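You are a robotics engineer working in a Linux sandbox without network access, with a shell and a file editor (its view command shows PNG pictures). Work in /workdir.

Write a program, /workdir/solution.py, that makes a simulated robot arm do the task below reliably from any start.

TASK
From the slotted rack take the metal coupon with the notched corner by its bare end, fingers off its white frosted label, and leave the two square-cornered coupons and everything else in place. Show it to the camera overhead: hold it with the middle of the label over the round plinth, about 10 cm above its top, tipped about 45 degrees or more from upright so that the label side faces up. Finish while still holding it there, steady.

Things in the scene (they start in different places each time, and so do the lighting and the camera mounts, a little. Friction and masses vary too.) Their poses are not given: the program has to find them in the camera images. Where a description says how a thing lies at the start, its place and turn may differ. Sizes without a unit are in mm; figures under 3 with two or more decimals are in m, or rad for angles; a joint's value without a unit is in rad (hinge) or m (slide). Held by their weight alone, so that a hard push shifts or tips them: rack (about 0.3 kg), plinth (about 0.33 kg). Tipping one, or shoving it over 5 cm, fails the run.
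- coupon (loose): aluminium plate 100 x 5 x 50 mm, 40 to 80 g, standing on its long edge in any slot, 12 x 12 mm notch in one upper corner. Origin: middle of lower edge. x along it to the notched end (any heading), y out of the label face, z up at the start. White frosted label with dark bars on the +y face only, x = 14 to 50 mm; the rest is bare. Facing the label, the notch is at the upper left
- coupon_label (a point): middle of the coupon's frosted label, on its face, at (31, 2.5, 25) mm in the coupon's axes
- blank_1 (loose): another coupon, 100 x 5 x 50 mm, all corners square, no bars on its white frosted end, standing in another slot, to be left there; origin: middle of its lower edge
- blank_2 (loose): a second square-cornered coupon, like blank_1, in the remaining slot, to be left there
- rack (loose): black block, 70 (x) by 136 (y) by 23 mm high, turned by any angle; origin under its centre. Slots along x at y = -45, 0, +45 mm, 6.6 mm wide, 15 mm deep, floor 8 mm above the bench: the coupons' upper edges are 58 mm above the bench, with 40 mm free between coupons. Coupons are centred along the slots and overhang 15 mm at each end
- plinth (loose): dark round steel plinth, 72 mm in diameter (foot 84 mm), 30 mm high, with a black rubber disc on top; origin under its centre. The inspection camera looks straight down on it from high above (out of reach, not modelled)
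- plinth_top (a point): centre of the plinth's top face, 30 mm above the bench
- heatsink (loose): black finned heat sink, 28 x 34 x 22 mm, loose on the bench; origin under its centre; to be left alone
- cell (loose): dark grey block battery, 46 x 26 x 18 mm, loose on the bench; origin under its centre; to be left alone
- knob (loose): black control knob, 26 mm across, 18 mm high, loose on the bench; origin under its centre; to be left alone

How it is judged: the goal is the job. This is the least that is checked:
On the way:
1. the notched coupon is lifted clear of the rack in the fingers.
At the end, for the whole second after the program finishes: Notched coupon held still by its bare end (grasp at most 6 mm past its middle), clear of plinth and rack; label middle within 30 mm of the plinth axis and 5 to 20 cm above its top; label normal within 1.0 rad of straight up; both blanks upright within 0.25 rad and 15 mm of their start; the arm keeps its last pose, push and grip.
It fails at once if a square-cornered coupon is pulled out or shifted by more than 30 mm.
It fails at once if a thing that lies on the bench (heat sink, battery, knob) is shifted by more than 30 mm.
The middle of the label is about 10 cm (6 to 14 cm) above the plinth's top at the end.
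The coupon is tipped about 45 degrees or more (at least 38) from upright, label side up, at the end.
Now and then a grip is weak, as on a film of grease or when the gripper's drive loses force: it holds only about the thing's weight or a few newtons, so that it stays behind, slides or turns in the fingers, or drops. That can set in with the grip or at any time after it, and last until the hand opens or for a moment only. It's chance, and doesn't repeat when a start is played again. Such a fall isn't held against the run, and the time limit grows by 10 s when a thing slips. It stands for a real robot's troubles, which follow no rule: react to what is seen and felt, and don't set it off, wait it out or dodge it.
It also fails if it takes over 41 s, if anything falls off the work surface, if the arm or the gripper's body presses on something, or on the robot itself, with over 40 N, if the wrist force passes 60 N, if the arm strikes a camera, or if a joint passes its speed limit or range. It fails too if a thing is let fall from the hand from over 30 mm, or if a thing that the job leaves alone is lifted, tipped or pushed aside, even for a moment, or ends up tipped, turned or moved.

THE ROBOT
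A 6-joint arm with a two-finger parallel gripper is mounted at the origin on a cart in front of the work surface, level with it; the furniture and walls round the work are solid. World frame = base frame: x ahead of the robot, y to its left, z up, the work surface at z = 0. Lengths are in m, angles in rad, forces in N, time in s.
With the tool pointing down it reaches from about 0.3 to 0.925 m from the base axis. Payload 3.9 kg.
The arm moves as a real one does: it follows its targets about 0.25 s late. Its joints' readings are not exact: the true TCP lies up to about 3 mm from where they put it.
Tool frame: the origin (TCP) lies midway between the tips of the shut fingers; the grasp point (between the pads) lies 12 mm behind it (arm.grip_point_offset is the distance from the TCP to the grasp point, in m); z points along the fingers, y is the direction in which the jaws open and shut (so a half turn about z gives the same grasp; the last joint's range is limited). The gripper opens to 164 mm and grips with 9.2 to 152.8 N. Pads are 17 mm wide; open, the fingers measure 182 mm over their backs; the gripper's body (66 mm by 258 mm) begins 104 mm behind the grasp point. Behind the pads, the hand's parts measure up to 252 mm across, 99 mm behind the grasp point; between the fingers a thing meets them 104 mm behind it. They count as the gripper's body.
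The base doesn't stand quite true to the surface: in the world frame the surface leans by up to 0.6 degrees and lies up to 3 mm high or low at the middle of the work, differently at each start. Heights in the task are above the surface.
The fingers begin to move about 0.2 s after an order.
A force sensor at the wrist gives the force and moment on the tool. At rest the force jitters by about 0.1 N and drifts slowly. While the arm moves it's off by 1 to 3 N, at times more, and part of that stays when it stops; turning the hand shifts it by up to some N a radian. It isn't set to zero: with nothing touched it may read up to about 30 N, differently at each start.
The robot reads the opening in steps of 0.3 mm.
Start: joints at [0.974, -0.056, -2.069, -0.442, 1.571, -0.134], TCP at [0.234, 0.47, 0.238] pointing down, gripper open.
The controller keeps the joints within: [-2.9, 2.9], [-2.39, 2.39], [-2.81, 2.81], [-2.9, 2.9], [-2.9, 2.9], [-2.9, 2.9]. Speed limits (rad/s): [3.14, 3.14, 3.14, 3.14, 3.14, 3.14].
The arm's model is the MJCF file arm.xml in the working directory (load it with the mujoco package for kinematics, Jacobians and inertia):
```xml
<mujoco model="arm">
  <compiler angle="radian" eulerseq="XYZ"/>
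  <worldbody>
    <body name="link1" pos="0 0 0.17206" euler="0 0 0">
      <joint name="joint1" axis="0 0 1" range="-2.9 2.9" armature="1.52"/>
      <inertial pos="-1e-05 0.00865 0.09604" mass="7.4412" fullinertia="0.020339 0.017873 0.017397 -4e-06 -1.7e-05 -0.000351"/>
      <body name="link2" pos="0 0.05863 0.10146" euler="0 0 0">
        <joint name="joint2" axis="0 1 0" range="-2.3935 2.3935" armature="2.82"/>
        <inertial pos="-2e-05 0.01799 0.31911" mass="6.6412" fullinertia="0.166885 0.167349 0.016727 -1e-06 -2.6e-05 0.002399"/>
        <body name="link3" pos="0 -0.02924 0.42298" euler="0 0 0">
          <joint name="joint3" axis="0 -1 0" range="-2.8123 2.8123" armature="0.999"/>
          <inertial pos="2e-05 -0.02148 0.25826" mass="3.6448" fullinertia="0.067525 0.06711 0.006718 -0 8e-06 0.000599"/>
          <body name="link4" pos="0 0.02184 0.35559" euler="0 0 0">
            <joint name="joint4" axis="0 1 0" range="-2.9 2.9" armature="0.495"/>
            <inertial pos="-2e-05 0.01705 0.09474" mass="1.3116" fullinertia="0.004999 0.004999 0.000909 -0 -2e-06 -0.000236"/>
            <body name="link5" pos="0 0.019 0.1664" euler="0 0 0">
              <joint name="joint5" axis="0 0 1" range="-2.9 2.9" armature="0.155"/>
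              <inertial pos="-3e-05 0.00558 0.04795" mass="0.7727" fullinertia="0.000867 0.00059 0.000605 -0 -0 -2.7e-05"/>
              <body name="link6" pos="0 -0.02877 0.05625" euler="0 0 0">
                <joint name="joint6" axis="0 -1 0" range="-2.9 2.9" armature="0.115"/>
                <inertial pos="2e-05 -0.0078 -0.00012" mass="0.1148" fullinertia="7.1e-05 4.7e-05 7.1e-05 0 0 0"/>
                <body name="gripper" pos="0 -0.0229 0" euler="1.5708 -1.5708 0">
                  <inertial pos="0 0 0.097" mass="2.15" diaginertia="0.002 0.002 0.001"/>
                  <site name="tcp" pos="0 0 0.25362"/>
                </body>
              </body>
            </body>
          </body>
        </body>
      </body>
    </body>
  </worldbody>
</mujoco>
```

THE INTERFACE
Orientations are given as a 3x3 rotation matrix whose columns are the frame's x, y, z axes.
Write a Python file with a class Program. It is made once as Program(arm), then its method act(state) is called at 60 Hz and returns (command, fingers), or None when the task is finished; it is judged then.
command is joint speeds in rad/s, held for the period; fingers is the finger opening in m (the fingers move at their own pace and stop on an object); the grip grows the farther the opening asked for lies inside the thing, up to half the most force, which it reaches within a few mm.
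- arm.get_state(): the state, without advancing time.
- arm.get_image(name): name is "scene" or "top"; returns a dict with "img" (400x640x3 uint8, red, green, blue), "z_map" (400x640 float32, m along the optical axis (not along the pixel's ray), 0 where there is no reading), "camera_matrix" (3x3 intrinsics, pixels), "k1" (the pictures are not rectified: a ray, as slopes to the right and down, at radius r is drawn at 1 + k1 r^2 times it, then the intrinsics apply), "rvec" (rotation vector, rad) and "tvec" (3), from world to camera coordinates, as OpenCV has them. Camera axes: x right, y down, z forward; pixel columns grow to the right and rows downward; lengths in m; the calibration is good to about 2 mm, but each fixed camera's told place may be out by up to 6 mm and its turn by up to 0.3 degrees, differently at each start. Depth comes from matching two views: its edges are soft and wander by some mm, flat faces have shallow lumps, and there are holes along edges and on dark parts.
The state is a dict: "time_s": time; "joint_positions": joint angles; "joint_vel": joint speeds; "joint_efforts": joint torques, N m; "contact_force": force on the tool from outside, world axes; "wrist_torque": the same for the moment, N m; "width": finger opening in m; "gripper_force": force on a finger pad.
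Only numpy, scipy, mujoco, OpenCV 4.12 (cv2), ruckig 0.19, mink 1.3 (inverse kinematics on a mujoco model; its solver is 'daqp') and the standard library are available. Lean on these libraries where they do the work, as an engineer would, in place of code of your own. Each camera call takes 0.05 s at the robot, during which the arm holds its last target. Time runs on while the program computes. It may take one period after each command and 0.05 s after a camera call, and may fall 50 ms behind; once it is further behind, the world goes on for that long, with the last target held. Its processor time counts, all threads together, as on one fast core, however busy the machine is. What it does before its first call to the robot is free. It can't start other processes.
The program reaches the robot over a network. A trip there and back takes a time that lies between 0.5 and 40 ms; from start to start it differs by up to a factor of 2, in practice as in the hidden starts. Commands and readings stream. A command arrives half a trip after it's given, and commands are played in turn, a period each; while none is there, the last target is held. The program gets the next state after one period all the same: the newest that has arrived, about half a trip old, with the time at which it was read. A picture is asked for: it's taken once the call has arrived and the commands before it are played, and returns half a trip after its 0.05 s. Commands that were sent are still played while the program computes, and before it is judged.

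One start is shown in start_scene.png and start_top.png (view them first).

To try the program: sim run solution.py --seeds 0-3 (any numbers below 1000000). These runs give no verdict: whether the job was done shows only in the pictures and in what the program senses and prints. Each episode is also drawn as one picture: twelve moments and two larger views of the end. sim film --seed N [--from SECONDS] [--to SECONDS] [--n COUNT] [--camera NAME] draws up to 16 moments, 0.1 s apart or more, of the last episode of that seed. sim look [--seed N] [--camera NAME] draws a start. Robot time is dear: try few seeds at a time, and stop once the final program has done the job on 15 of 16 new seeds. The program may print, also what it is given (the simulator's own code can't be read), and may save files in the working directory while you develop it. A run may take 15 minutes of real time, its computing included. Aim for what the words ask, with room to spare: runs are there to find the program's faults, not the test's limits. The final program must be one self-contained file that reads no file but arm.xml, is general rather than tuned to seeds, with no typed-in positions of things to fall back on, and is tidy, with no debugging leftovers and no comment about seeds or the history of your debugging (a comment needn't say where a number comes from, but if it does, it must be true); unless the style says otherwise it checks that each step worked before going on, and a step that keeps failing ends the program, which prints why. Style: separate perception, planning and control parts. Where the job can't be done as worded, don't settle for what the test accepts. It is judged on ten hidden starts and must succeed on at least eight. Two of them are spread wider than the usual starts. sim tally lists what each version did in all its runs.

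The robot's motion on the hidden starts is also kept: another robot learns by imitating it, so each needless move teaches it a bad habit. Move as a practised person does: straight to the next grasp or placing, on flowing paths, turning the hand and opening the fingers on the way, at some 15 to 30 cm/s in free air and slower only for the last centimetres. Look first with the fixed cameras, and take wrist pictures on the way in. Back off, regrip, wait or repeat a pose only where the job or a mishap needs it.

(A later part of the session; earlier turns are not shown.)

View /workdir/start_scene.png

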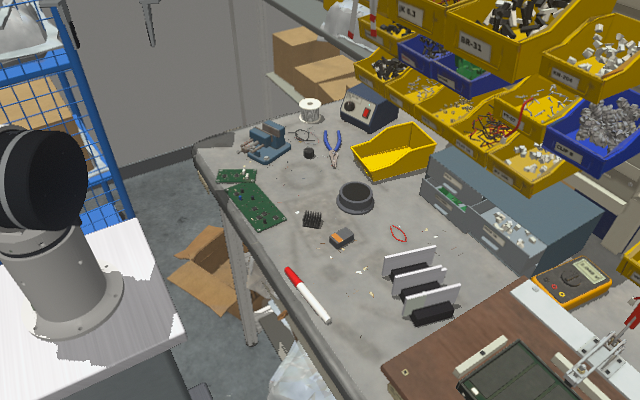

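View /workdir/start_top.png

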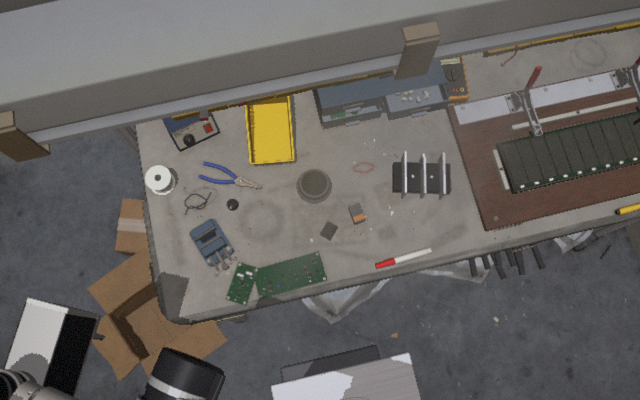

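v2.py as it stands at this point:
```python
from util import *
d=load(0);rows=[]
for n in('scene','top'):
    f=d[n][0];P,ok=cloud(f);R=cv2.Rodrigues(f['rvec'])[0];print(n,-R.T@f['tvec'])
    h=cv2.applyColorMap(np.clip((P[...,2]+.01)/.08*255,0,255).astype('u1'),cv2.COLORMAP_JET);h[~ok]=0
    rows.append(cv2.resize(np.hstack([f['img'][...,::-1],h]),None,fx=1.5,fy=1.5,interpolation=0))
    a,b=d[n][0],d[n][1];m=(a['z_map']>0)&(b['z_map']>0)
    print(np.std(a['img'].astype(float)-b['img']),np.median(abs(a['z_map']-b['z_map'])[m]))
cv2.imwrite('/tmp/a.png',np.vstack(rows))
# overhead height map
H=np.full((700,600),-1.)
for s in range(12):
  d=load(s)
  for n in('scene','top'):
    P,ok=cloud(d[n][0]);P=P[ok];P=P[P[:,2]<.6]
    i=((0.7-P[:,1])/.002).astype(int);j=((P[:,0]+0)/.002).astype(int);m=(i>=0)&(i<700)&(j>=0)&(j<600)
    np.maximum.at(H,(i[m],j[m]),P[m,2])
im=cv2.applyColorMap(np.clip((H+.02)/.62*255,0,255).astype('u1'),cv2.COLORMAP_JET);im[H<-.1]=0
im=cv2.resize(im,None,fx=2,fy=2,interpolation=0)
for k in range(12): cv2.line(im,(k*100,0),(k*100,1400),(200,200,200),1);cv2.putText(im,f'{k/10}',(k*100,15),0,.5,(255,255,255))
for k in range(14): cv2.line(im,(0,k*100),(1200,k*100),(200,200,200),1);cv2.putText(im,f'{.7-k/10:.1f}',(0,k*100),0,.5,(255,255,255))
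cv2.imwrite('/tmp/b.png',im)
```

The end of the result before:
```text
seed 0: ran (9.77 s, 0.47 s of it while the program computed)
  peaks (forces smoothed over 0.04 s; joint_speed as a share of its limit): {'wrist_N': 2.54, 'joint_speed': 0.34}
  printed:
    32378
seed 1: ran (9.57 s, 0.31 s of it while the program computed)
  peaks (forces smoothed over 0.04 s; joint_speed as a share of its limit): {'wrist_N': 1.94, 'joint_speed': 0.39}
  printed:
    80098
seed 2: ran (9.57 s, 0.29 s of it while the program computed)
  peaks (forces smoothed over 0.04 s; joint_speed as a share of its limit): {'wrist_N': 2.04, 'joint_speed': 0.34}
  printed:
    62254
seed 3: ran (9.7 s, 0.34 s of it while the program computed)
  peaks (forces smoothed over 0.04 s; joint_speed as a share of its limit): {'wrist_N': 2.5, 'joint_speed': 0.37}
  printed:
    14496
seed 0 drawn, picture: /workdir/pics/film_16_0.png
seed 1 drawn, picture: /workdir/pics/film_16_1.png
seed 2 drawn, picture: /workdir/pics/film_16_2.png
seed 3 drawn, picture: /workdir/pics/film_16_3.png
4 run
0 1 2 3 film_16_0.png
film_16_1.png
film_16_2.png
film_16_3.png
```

```bash
cd /workdir; cat > t2.py <<'E'
exec(open('p_head.py').read()+open('p_perc.py').read()+open('p_kin.py').read())
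import pickle,sys
np.set_printoptions(precision=2,suppress=True,linewidth=200)
K=Kinematics()
for ph in('hover','down'):
  tiles=[]
  for s in range(4):
    d=pickle.load(open(f'data/e{s}.pkl','rb'));T=K.tool(d[ph]['state']['joint_positions'])
    for n in CAMERAS:
        v=View(d[ph][n]);c=v.project(apply(T,[0,0,-.09])).astype(int)
        im=np.pad(v.colour,((200,200),(200,200),(0,0)))
        a=cv2.resize(im[c[1]+80:c[1]+320,c[0]+80:c[0]+320,::-1],None,fx=2,fy=2,interpolation=0)
        px=lambda p:((v.project(apply(T,p))-c+120.5)*2).astype(np.int32)
        for p in([0,.018,0],[0,-.018,0]): cv2.circle(a,tuple(map(int,px(p))),2,(0,0,255))
        cv2.polylines(a,[px(rectangle(.033,.129,[0,0,-.116]))],True,(0,255,0))
        tiles.append(a)
  cv2.imwrite(f'/tmp/{ph}.png',np.vstack([np.hstack(tiles[i:i+4]) for i in (0,4)]))
cv2.imwrite('/tmp/a.png',np.vstack([cv2.imread(f'/tmp/{p}.png') for p in('hover','down')]))
d=pickle.load(open('data/e1.pkl','rb'))
for st,q,f in d['log'][::6]:
    print('%.2f'%st['time_s'],K.tool(q)[:3,3]*1e3,(K.tool(st['joint_positions'])-K.tool(q))[:3,3]*1e3,f,'%.1f %.1f'%(st['width']*1e3,st['gripper_force']),st['contact_force'],st['wrist_torque']*10)
E
python t2.py
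```

View /tmp/a.png

View /workdir/pics/film_16_1.png

```text
0.00 [234.17 469.43 238.02] [-0.  0.  0.] 0.036 163.9 0.0 [ 0.76 -5.01 -2.25] [-0.45  0.27 -0.63]
0.53 [234.94 469.1  237.91] [-0.78  0.33  0.14] 0.036 163.9 0.0 [ 0.63 -4.87 -2.37] [-0.59  0.29 -0.66]
0.63 [238.82 467.42 237.35] [-4.65  2.01  0.71] 0.036 163.9 0.0 [ 0.36 -4.71 -2.42] [-0.29  0.64 -0.7 ]
0.73 [247.74 463.43 236.07] [-12.64   5.56   2.  ] 0.036 155.9 0.0 [-0.13 -4.51 -3.48] [-0.5  1.  -0.6]
0.83 [262.88 456.16 233.86] [-24.03  11.6    4.45] 0.036 142.0 0.0 [-0.94 -4.42 -1.94] [-0.11  1.23 -0.68]
0.93 [284.7  444.58 230.62] [-38.06  20.13   7.02] 0.036 127.1 0.0 [-1.35 -4.04 -2.28] [ 0.22  1.57 -0.63]
1.03 [312.9  427.51 226.3 ] [-53.52  31.1    9.22] 0.036 112.3 0.0 [-1.65 -5.06 -0.58] [ 0.42  1.59 -0.68]
1.13 [346.45 403.75 220.91] [-68.44  45.22  11.73] 0.036 97.4 0.0 [-2.34 -3.4  -2.92] [ 0.58  1.67 -0.64]
1.23 [383.61 372.23 214.54] [-80.94  62.51  14.38] 0.036 82.3 0.0 [-1.17 -2.89 -1.85] [ 0.94  1.66 -0.68]
1.33 [422.08 332.31 207.3 ] [-89.25  82.4   16.89] 0.036 67.4 0.0 [ 1.36 -3.12 -0.7 ] [ 1.17  1.3  -0.75]
1.43 [459.24 283.97 199.37] [-91.94 103.79  19.13] 0.036 52.6 0.0 [ 4.68 -0.61 -4.96] [ 1.44  0.91 -0.86]
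1.53 [492.4  228.02 190.93] [-88.21 125.02  20.97] 0.036 39.2 0.0 [-0.76 -1.97 -1.53] [ 1.53  0.39 -0.8 ]
1.63 [519.26 166.11 182.21] [-78.03 144.09  22.34] 0.036 36.5 0.0 [-0.65 -0.97 -4.45] [ 1.5  -0.31 -0.78]
1.73 [538.18 100.59 173.43] [-62.31 158.96  23.16] 0.036 35.9 0.0 [ 1.03 -2.4  -3.94] [ 1.18 -0.89 -0.74]
1.83 [548.47  34.29 164.83] [-42.74 167.93  23.4 ] 0.036 35.9 0.0 [ 2.58 -2.15  2.43] [ 0.8  -1.23 -0.94]
1.93 [550.46 -29.92 156.64] [-21.62 170.    23.04] 0.036 35.9 0.0 [ 5.39 -2.56 -2.89] [ 0.26 -1.67 -0.84]
2.03 [545.41 -89.45 149.05] [ -1.39 165.02  22.11] 0.036 35.9 0.0 [ 1.76 -3.6  -2.38] [-0.47 -1.67 -0.81]
2.13 [ 535.24 -142.26  142.26] [ 15.75 153.69  20.64] 0.036 35.9 0.0 [-0.81 -1.81 -3.2 ] [-1.07 -1.45 -0.78]
2.23 [ 522.2  -187.01  136.4 ] [ 28.23 137.36  18.7 ] 0.036 35.9 0.0 [ 6.19 -4.56 -4.  ] [-1.63 -1.06 -0.69]
2.33 [ 508.53 -223.08  131.56] [ 35.27 117.65  16.39] 0.036 35.9 0.0 [ 1.43 -6.5  -1.32] [-1.98 -0.77 -0.74]
2.43 [ 496.09 -250.49  127.8 ] [36.94 96.29 13.82] 0.036 35.9 0.0 [-0.43 -9.32 -2.47] [-2.25  0.01 -0.76]
2.53 [ 486.22 -269.76  125.1 ] [34.07 74.8  11.11] 0.036 35.9 0.0 [-0.52 -4.54 -1.78] [-2.43  0.38 -0.64]
2.63 [ 479.53 -281.82  123.39] [27.99 54.42  8.43] 0.036 35.9 0.0 [ 0.69 -6.36 -1.4 ] [-2.27  0.78 -0.58]
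2.73 [ 475.96 -287.97  122.5 ] [20.35 36.24  5.96] 0.036 35.9 0.0 [-0.53 -7.42 -0.98] [-2.1   1.09 -0.67]
2.83 [ 474.77 -289.98  122.21] [12.84 21.31  3.87] 0.036 35.9 0.0 [ 0.1  -6.54 -1.8 ] [-1.83  1.   -0.67]
2.93 [ 474.74 -290.13  122.13] [ 7.03 10.94  2.38] 0.036 35.9 0.0 [-0.91 -5.89 -1.51] [-1.39  0.97 -0.58]
3.03 [ 477.27 -290.3   119.07] [1.19 5.39 4.52] 0.036 35.9 0.0 [ 0.33 -5.58 -2.26] [-0.89  0.78 -0.51]
3.13 [ 484.55 -290.62  109.97] [-7.24  2.86 12.54] 0.036 35.9 0.0 [-0.73 -5.15 -1.03] [-0.69  0.89 -0.6 ]
3.23 [ 494.03 -290.66   97.41] [-15.74   1.66  21.14] 0.036 35.9 0.0 [-0.36 -4.59 -2.62] [-0.36  1.64 -0.55]
3.33 [ 501.52 -290.36   86.84] [-18.38   0.05  24.98] 0.036 35.9 0.0 [-1.02 -5.02 -2.55] [-0.43  0.89 -0.64]
3.43 [ 504.54 -290.14   82.42] [-14.56  -0.68  20.28] 0.036 35.9 0.0 [ 0.9  -5.25 -1.48] [-0.47  0.03 -0.59]
3.53 [ 504.69 -290.13   82.18] [-8.63 -0.59 11.67] 0.036 35.9 0.0 [-1.49 -4.84 -3.29] [-0.32 -0.23 -0.66]
3.63 [ 504.69 -290.13   82.18] [-4.41 -0.42  5.95] 0.036 35.9 0.0 [ 1.06 -4.87 -3.83] [-0.29 -0.13 -0.57]
3.73 [ 504.69 -290.13   82.18] [-1.95 -0.37  3.08] 0.036 35.9 0.0 [ 0.56 -4.59 -2.88] [-0.31  0.05 -0.62]
3.83 [ 504.69 -290.13   82.18] [-0.68 -0.37  1.76] 0.036 35.9 0.0 [ 0.25 -4.62 -2.75] [-0.19  0.2  -0.65]
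3.93 [ 504.69 -290.13   82.18] [-0.07 -0.36  1.14] 0.036 35.9 0.0 [-0.25 -4.65 -2.68] [-0.27  0.34 -0.56]
4.03 [ 504.69 -290.13   82.18] [ 0.21 -0.36  0.82] 0.036 35.9 0.0 [ 0.15 -4.79 -2.35] [-0.25  0.36 -0.62]
4.26 [ 504.7  -290.14   82.01] [ 0.38 -0.33  0.71] 0.036 35.9 0.0 [ 0.18 -4.91 -2.3 ] [-0.31  0.33 -0.66]
4.36 [ 504.89 -290.28   78.43] [ 0.23 -0.19  4.22] 0.036 35.9 0.0 [ 0.21 -4.57 -2.07] [-0.14  0.46 -0.55]
4.46 [ 505.25 -290.55   69.01] [ 0.23 -0.17 13.1 ] 0.036 35.9 0.0 [-0.18 -4.72 -1.65] [-0.08  0.6  -0.72]
4.56 [ 505.4  -290.67   55.82] [ 1.01 -0.74 23.6 ] 0.036 35.9 0.0 [ 0.88 -5.04 -0.37] [-0.38  0.16 -0.54]
4.66 [ 505.18 -290.5    43.12] [ 1.27 -0.93 28.88] 0.036 35.9 0.0 [ 1.37 -5.56 -1.61] [-0.27  0.28 -0.62]
4.76 [ 504.83 -290.24   34.84] [ 1.43 -1.06 26.71] 0.036 35.9 0.0 [ 0.85 -5.73 -2.05] [-0.26  0.4  -0.4 ]
4.86 [ 504.69 -290.13   32.22] [ 1.33 -0.98 18.62] 0.036 35.9 0.0 [ 0.65 -4.24 -2.38] [-0.25  0.32 -0.66]
4.96 [ 504.69 -290.13   32.17] [ 0.92 -0.68 10.2 ] 0.036 35.9 0.0 [-0.75 -5.81 -3.06] [-0.24  0.35 -0.57]
5.06 [ 504.69 -290.13   32.17] [ 0.67 -0.49  5.21] 0.036 35.9 0.0 [-0.47 -4.7  -2.51] [-0.17  0.23 -0.57]
5.16 [ 504.69 -290.13   32.17] [ 0.63 -0.46  2.79] 0.036 35.9 0.0 [ 0.31 -5.26 -2.25] [-0.24  0.27 -0.61]
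5.26 [ 504.69 -290.13   32.17] [ 0.61 -0.44  1.64] 0.036 35.9 0.0 [ 0.22 -4.36 -2.52] [-0.29  0.34 -0.55]
5.36 [ 504.69 -290.13   32.17] [ 0.58 -0.43  1.07] 0.036 35.9 0.0 [ 0.31 -4.84 -2.07] [-0.23  0.23 -0.6 ]
5.46 [ 504.69 -290.13   32.17] [ 0.55 -0.4   0.77] 0.036 35.9 0.0 [ 0.32 -4.81 -2.07] [-0.22  0.3  -0.59]
5.68 [ 504.69 -290.13   32.17] [ 0.48 -0.35  0.49] 0 35.9 0.0 [ 0.24 -4.8  -2.09] [-0.21  0.31 -0.67]
5.78 [ 504.69 -290.13   32.17] [ 0.47 -0.34  0.45] 0 35.9 0.0 [ 0.36 -4.77 -2.09] [-0.28  0.15 -0.62]
5.88 [ 504.69 -290.13   32.17] [ 0.46 -0.33  0.42] 0 33.6 0.0 [ 0.19 -4.78 -2.05] [-0.28  0.35 -0.58]
5.98 [ 504.69 -290.13   32.17] [ 0.45 -0.32  0.4 ] 0 21.1 0.0 [ 0.09 -4.89 -1.92] [-0.27  0.26 -0.67]
6.08 [ 504.69 -290.13   32.17] [ 0.45 -0.32  0.39] 0 6.5 0.1 [ 0.51 -4.82 -1.82] [-0.22  0.13 -0.5 ]
6.18 [ 504.69 -290.13   32.17] [ 0.41 -0.36  0.39] 0 4.5 76.4 [ 0.42 -4.49 -2.06] [ 0.81 -0.47 -0.47]
6.28 [ 504.69 -290.13   32.17] [ 0.41 -0.35  0.39] 0 4.5 76.4 [ 0.34 -4.36 -2.34] [ 0.92 -0.41 -0.54]
6.38 [ 504.69 -290.13   32.17] [ 0.41 -0.36  0.4 ] 0 4.5 76.4 [ 0.27 -4.33 -2.26] [ 0.93 -0.4  -0.55]
6.48 [ 504.69 -290.13   32.17] [ 0.41 -0.35  0.39] 0 4.5 76.4 [ 0.42 -4.35 -2.16] [ 0.89 -0.53 -0.53]
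6.58 [ 504.69 -290.13   32.17] [ 0.41 -0.35  0.4 ] 0 4.5 76.4 [ 0.3  -4.5  -2.14] [ 0.87 -0.42 -0.48]
6.81 [ 504.71 -290.15   32.51] [ 0.39 -0.34  0.06] 0 4.5 76.4 [ 0.43 -4.25 -2.24] [ 0.83 -0.5  -0.46]
6.91 [ 504.99 -290.36   36.5 ] [ 0.11 -0.13 -3.93] 0 4.5 76.4 [ 0.33 -4.49 -2.06] [ 0.8  -0.47 -0.55]
7.01 [ 505.51 -290.75   46.22] [ -0.82   0.55 -13.54] 0 4.5 76.4 [ 0.1  -5.07 -3.52] [-0.39  0.07 -0.69]
7.11 [ 505.88 -291.02   60.41] [ -1.76   1.26 -24.86] 0 4.5 76.4 [-0.37 -3.57 -3.82] [-0.01  0.4  -0.66]
7.21 [ 505.76 -290.93   75.74] [ -0.82   0.55 -32.18] 0 4.5 76.4 [-0.32 -4.93 -4.84] [-0.21  0.26 -0.63]
7.31 [ 505.26 -290.56   88.34] [  0.41  -0.36 -33.36] 0 4.5 76.4 [-0.38 -5.98 -3.31] [-0.46  0.08 -0.61]
7.41 [ 504.82 -290.23   95.45] [  1.12  -0.89 -27.7 ] 0 4.5 76.4 [-0.18 -6.08 -2.55] [-0.28  0.16 -0.61]
7.51 [ 504.69 -290.13   97.17] [  1.18  -0.94 -17.65] 0 4.5 76.4 [ 0.08 -5.97 -1.55] [-0.24  0.21 -0.57]
7.61 [ 504.69 -290.13   97.18] [ 0.94 -0.75 -9.15] 0 4.5 76.4 [ 0.01 -4.92 -2.77] [-0.16  0.18 -0.72]
7.71 [ 504.69 -290.13   97.18] [ 0.65 -0.54 -4.35] 0 4.5 76.4 [ 0.51 -4.95 -2.35] [-0.2   0.26 -0.53]
7.81 [ 504.69 -290.13   97.18] [ 0.42 -0.38 -2.01] 0 4.5 76.4 [ 0.15 -4.56 -2.26] [-0.31  0.24 -0.53]
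7.91 [ 504.69 -290.13   97.18] [ 0.32 -0.3  -0.87] 0 4.5 76.4 [ 0.38 -5.04 -2.72] [-0.3   0.21 -0.54]
8.01 [ 504.69 -290.13   97.18] [ 0.32 -0.25 -0.29] 0 4.5 76.4 [ 0.2  -4.8  -2.71] [-0.15  0.24 -0.63]
8.11 [ 504.69 -290.13   97.18] [ 0.33 -0.24  0.02] 0 4.5 76.4 [ 0.4  -4.96 -2.91] [-0.27  0.12 -0.57]
```

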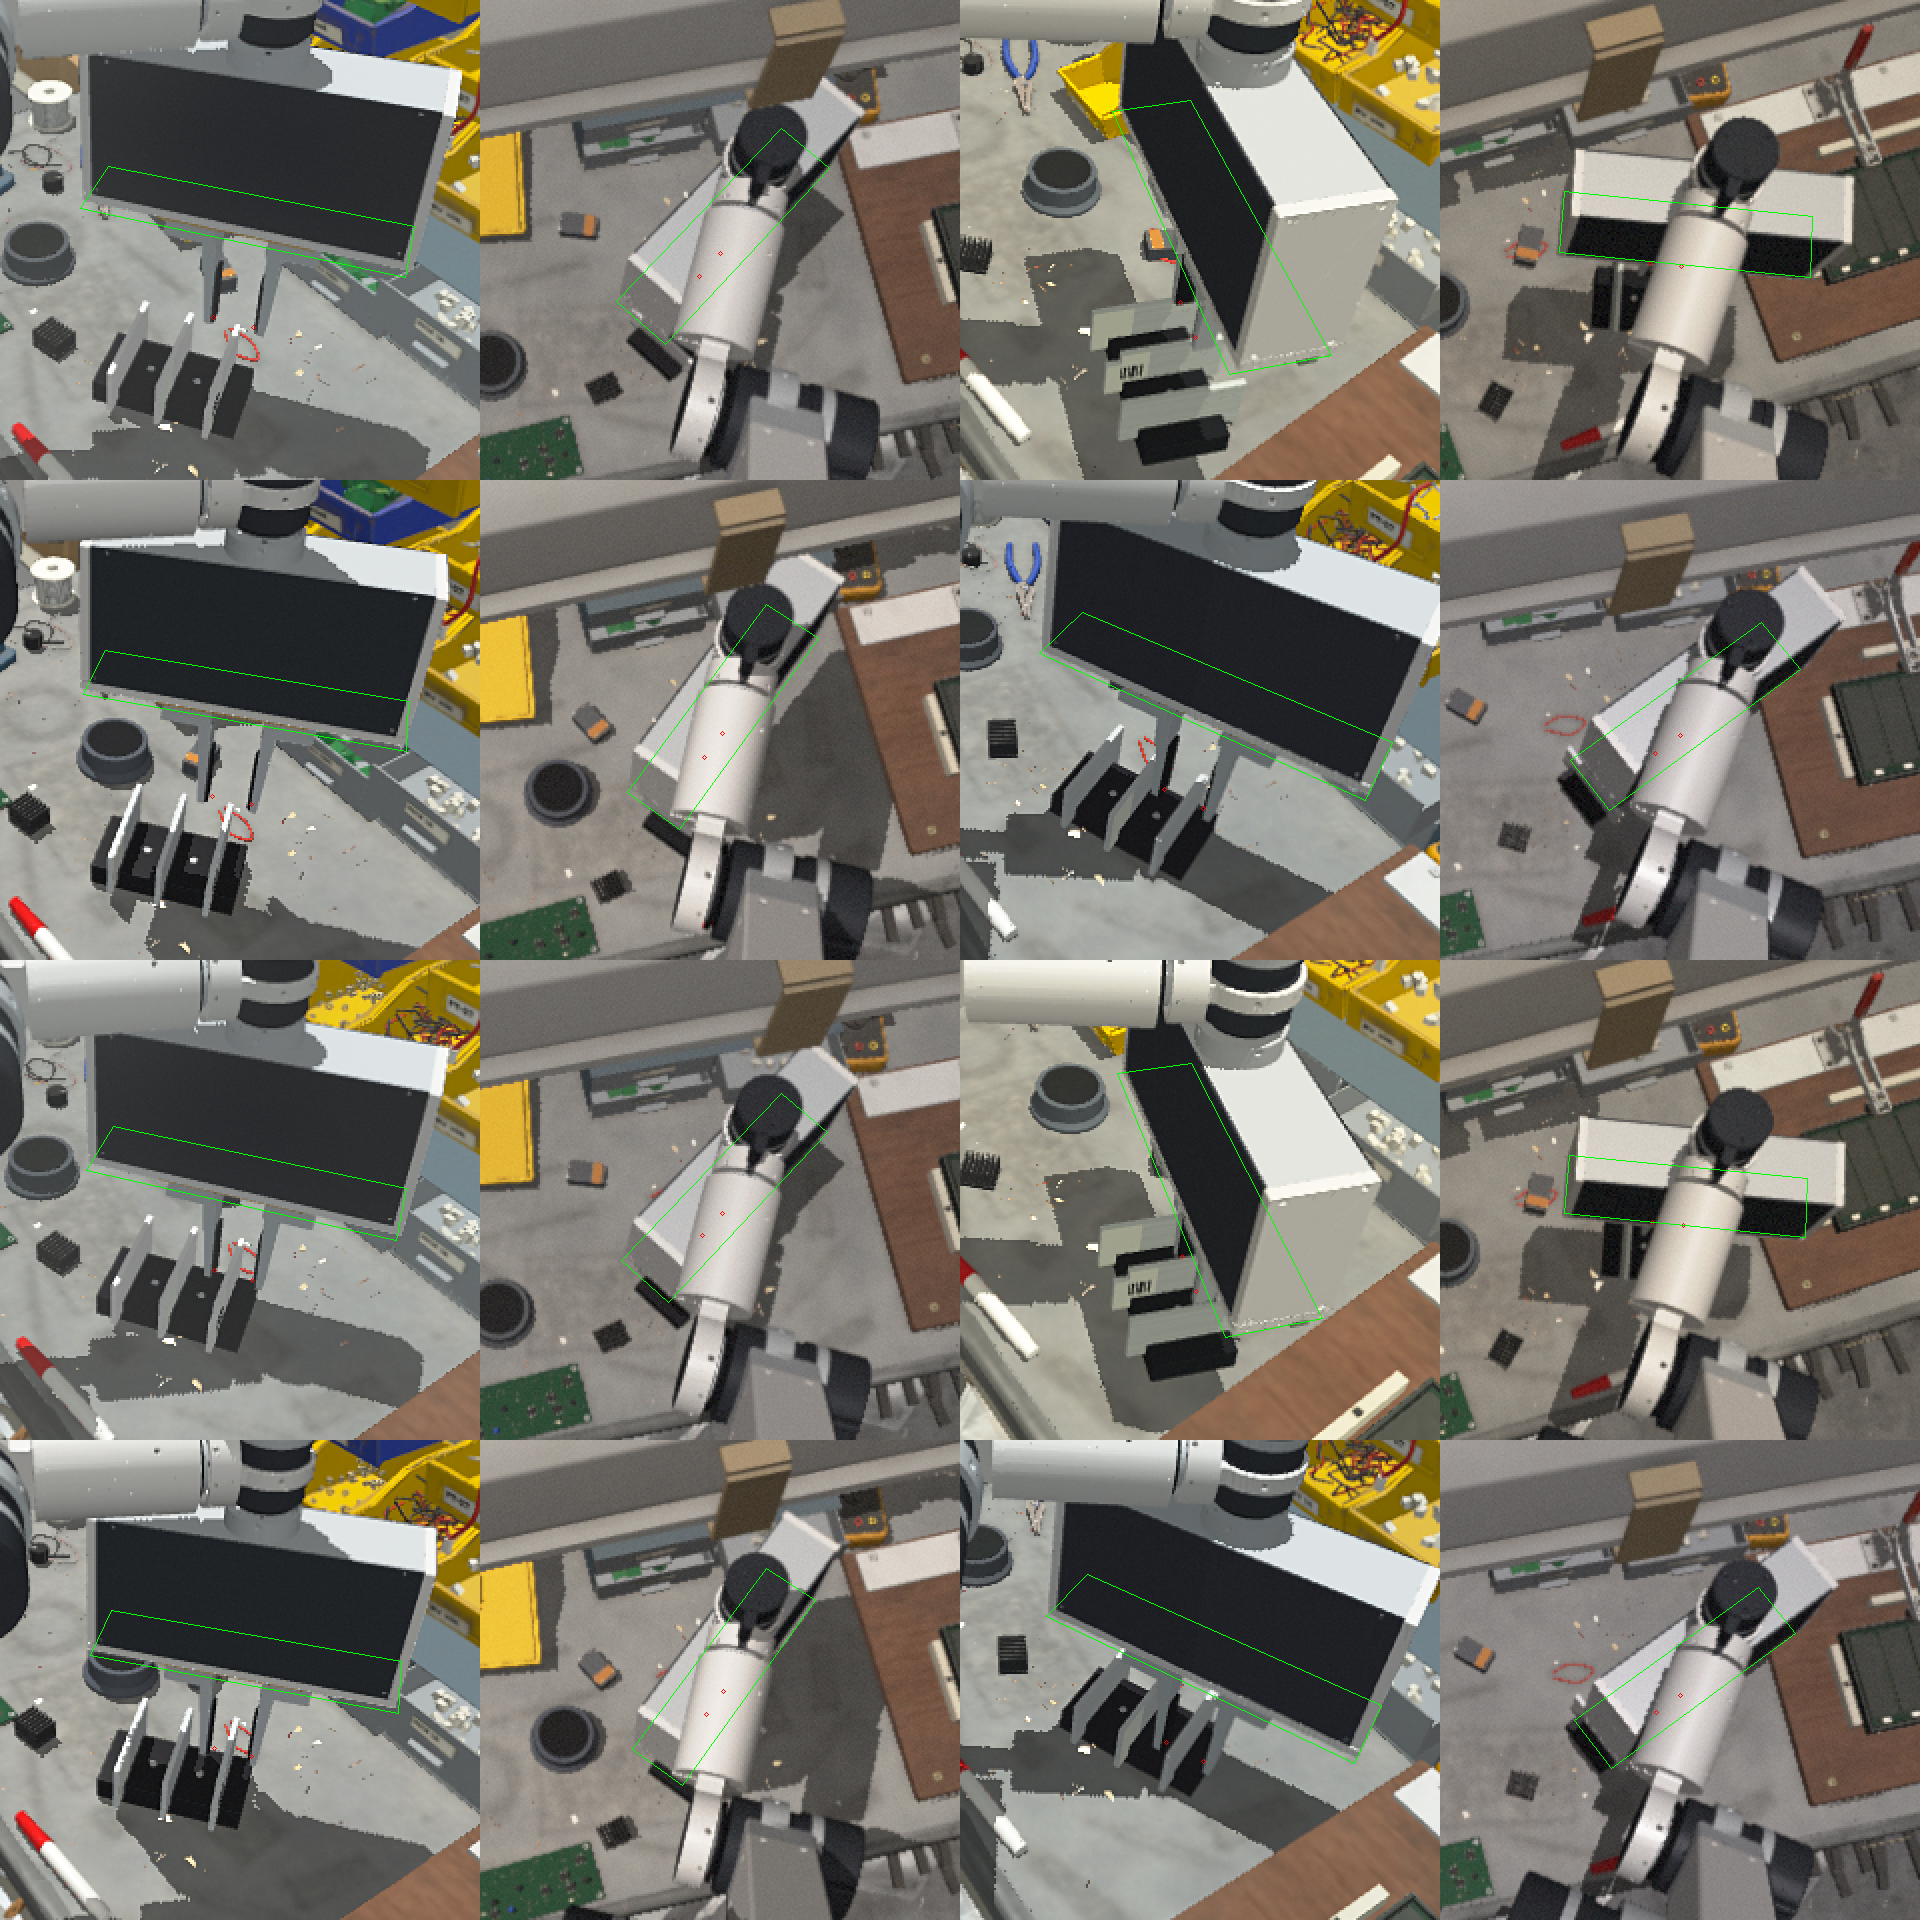

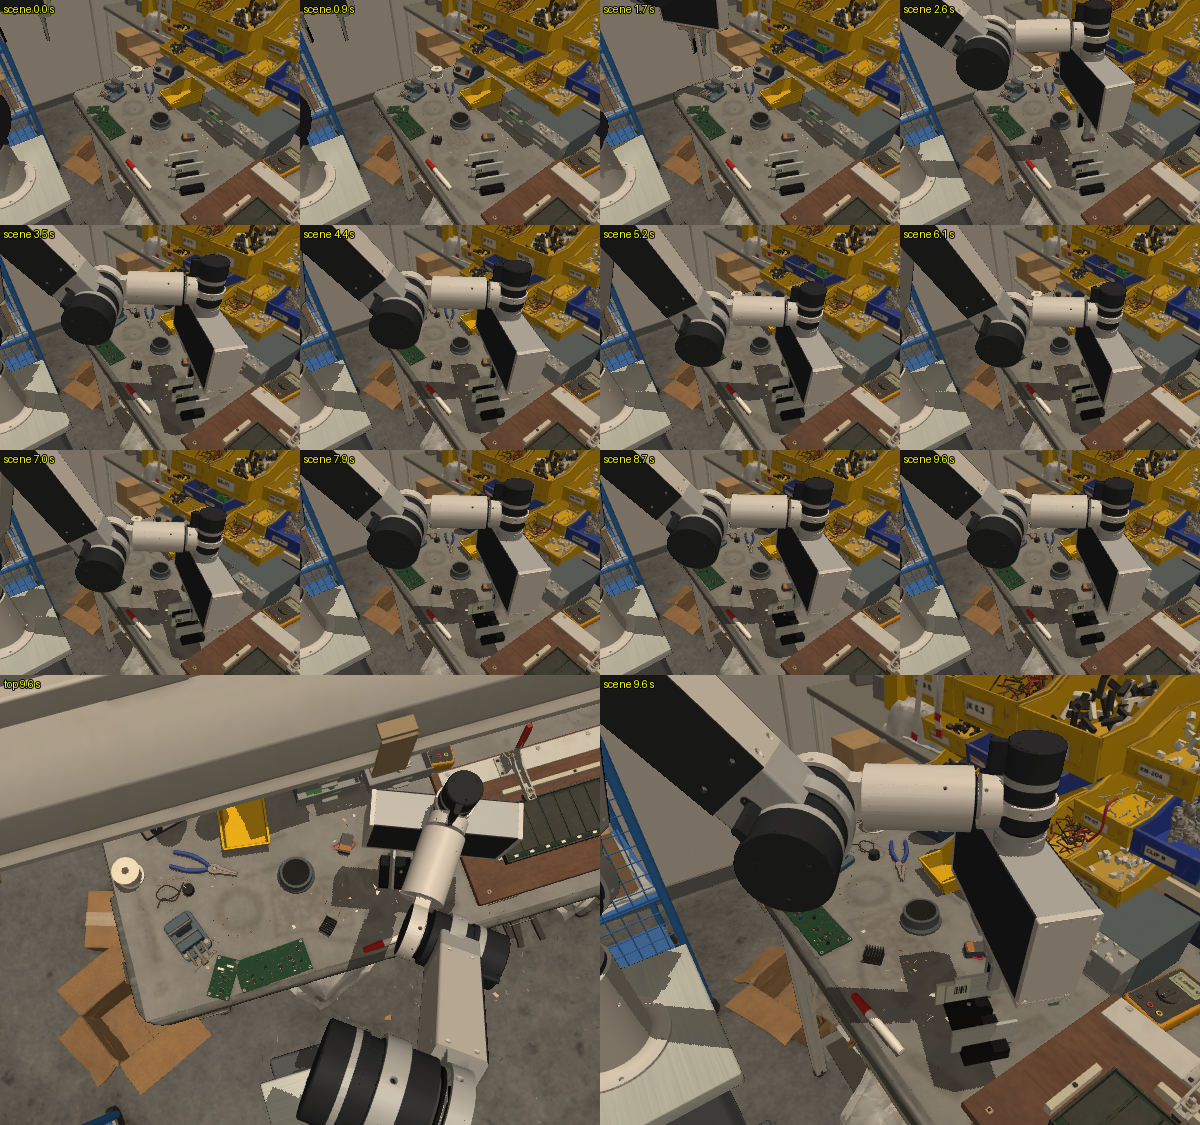

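```bash
cd /workdir; cat > t3.py <<'E'
exec(open('p_head.py').read()+open('p_perc.py').read()+open('p_kin.py').read())
import pickle,sys
np.set_printoptions(precision=1,suppress=True,linewidth=200)
K=Kinematics();rows=[]
for s in range(4):
    d=pickle.load(open(f'data/e{s}.pkl','rb'));ph='down';T=K.tool(d[ph]['state']['joint_positions'])
    row=[]
    v=View(d[ph]['scene']);o=apply(np.linalg.inv(T),v.centre)
    g=grid(np.arange(-.28,.02,.0005),np.arange(-.15,.15,.0005))
    P=np.column_stack([np.full(len(g),.033*np.sign(o[0])),g[:,1],g[:,0]])
    a=v.sample(v.project(apply(T,P)).reshape(600,600,2));row.append(cv2.cvtColor((255*(a/255)**.6).astype('u1'),cv2.COLOR_GRAY2BGR))
    for ax in(1,0):
      im=np.zeros((600,600,3),'u1')
      for n,c in zip(CAMERAS,((0,255,255),(255,100,100))):
        v=View(d[ph][n]);L=apply(np.linalg.inv(T),v.cloud()[0]);L=L[abs(L[:,1-ax])<(.05,.14)[1-ax]]
        i=((L[:,2]+.28)/.0005).astype(int);j=((L[:,ax]+.15)/.0005).astype(int);m=(i>=0)&(i<600)&(j>=0)&(j<600);im[i[m],j[m]]=c
      row.append(im)
    for im in row:
      for k in range(0,600,40): cv2.line(im,(0,k),(10,k),(0,0,255));cv2.putText(im,str(k//2-280),(10,k+4),0,.35,(0,0,255));cv2.line(im,(k+20,590),(k+20,600),(0,0,255));cv2.putText(im,str(k//2-140),(k+8,588),0,.35,(0,0,255))
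    rows.append(np.hstack(row))
cv2.imwrite('/tmp/a.png',np.vstack([rows[i] for i in(0,1,3)]))
E
python t3.py
```

View /tmp/a.png

```text
Traceback (most recent call last):
  File "/workdir/t3.py", line 11, in <module>
    a=v.sample(v.project(apply(T,P)).reshape(600,600,2));row.append(cv2.cvtColor((255*(a/255)**.6).astype('u1'),cv2.COLOR_GRAY2BGR))
               ~~~~~~~~~~~~~~~~~~~~~~~~~~~~~^^^^^^^^^^^
ValueError: cannot reshape array of size 721200 into shape (600,600,2)
```

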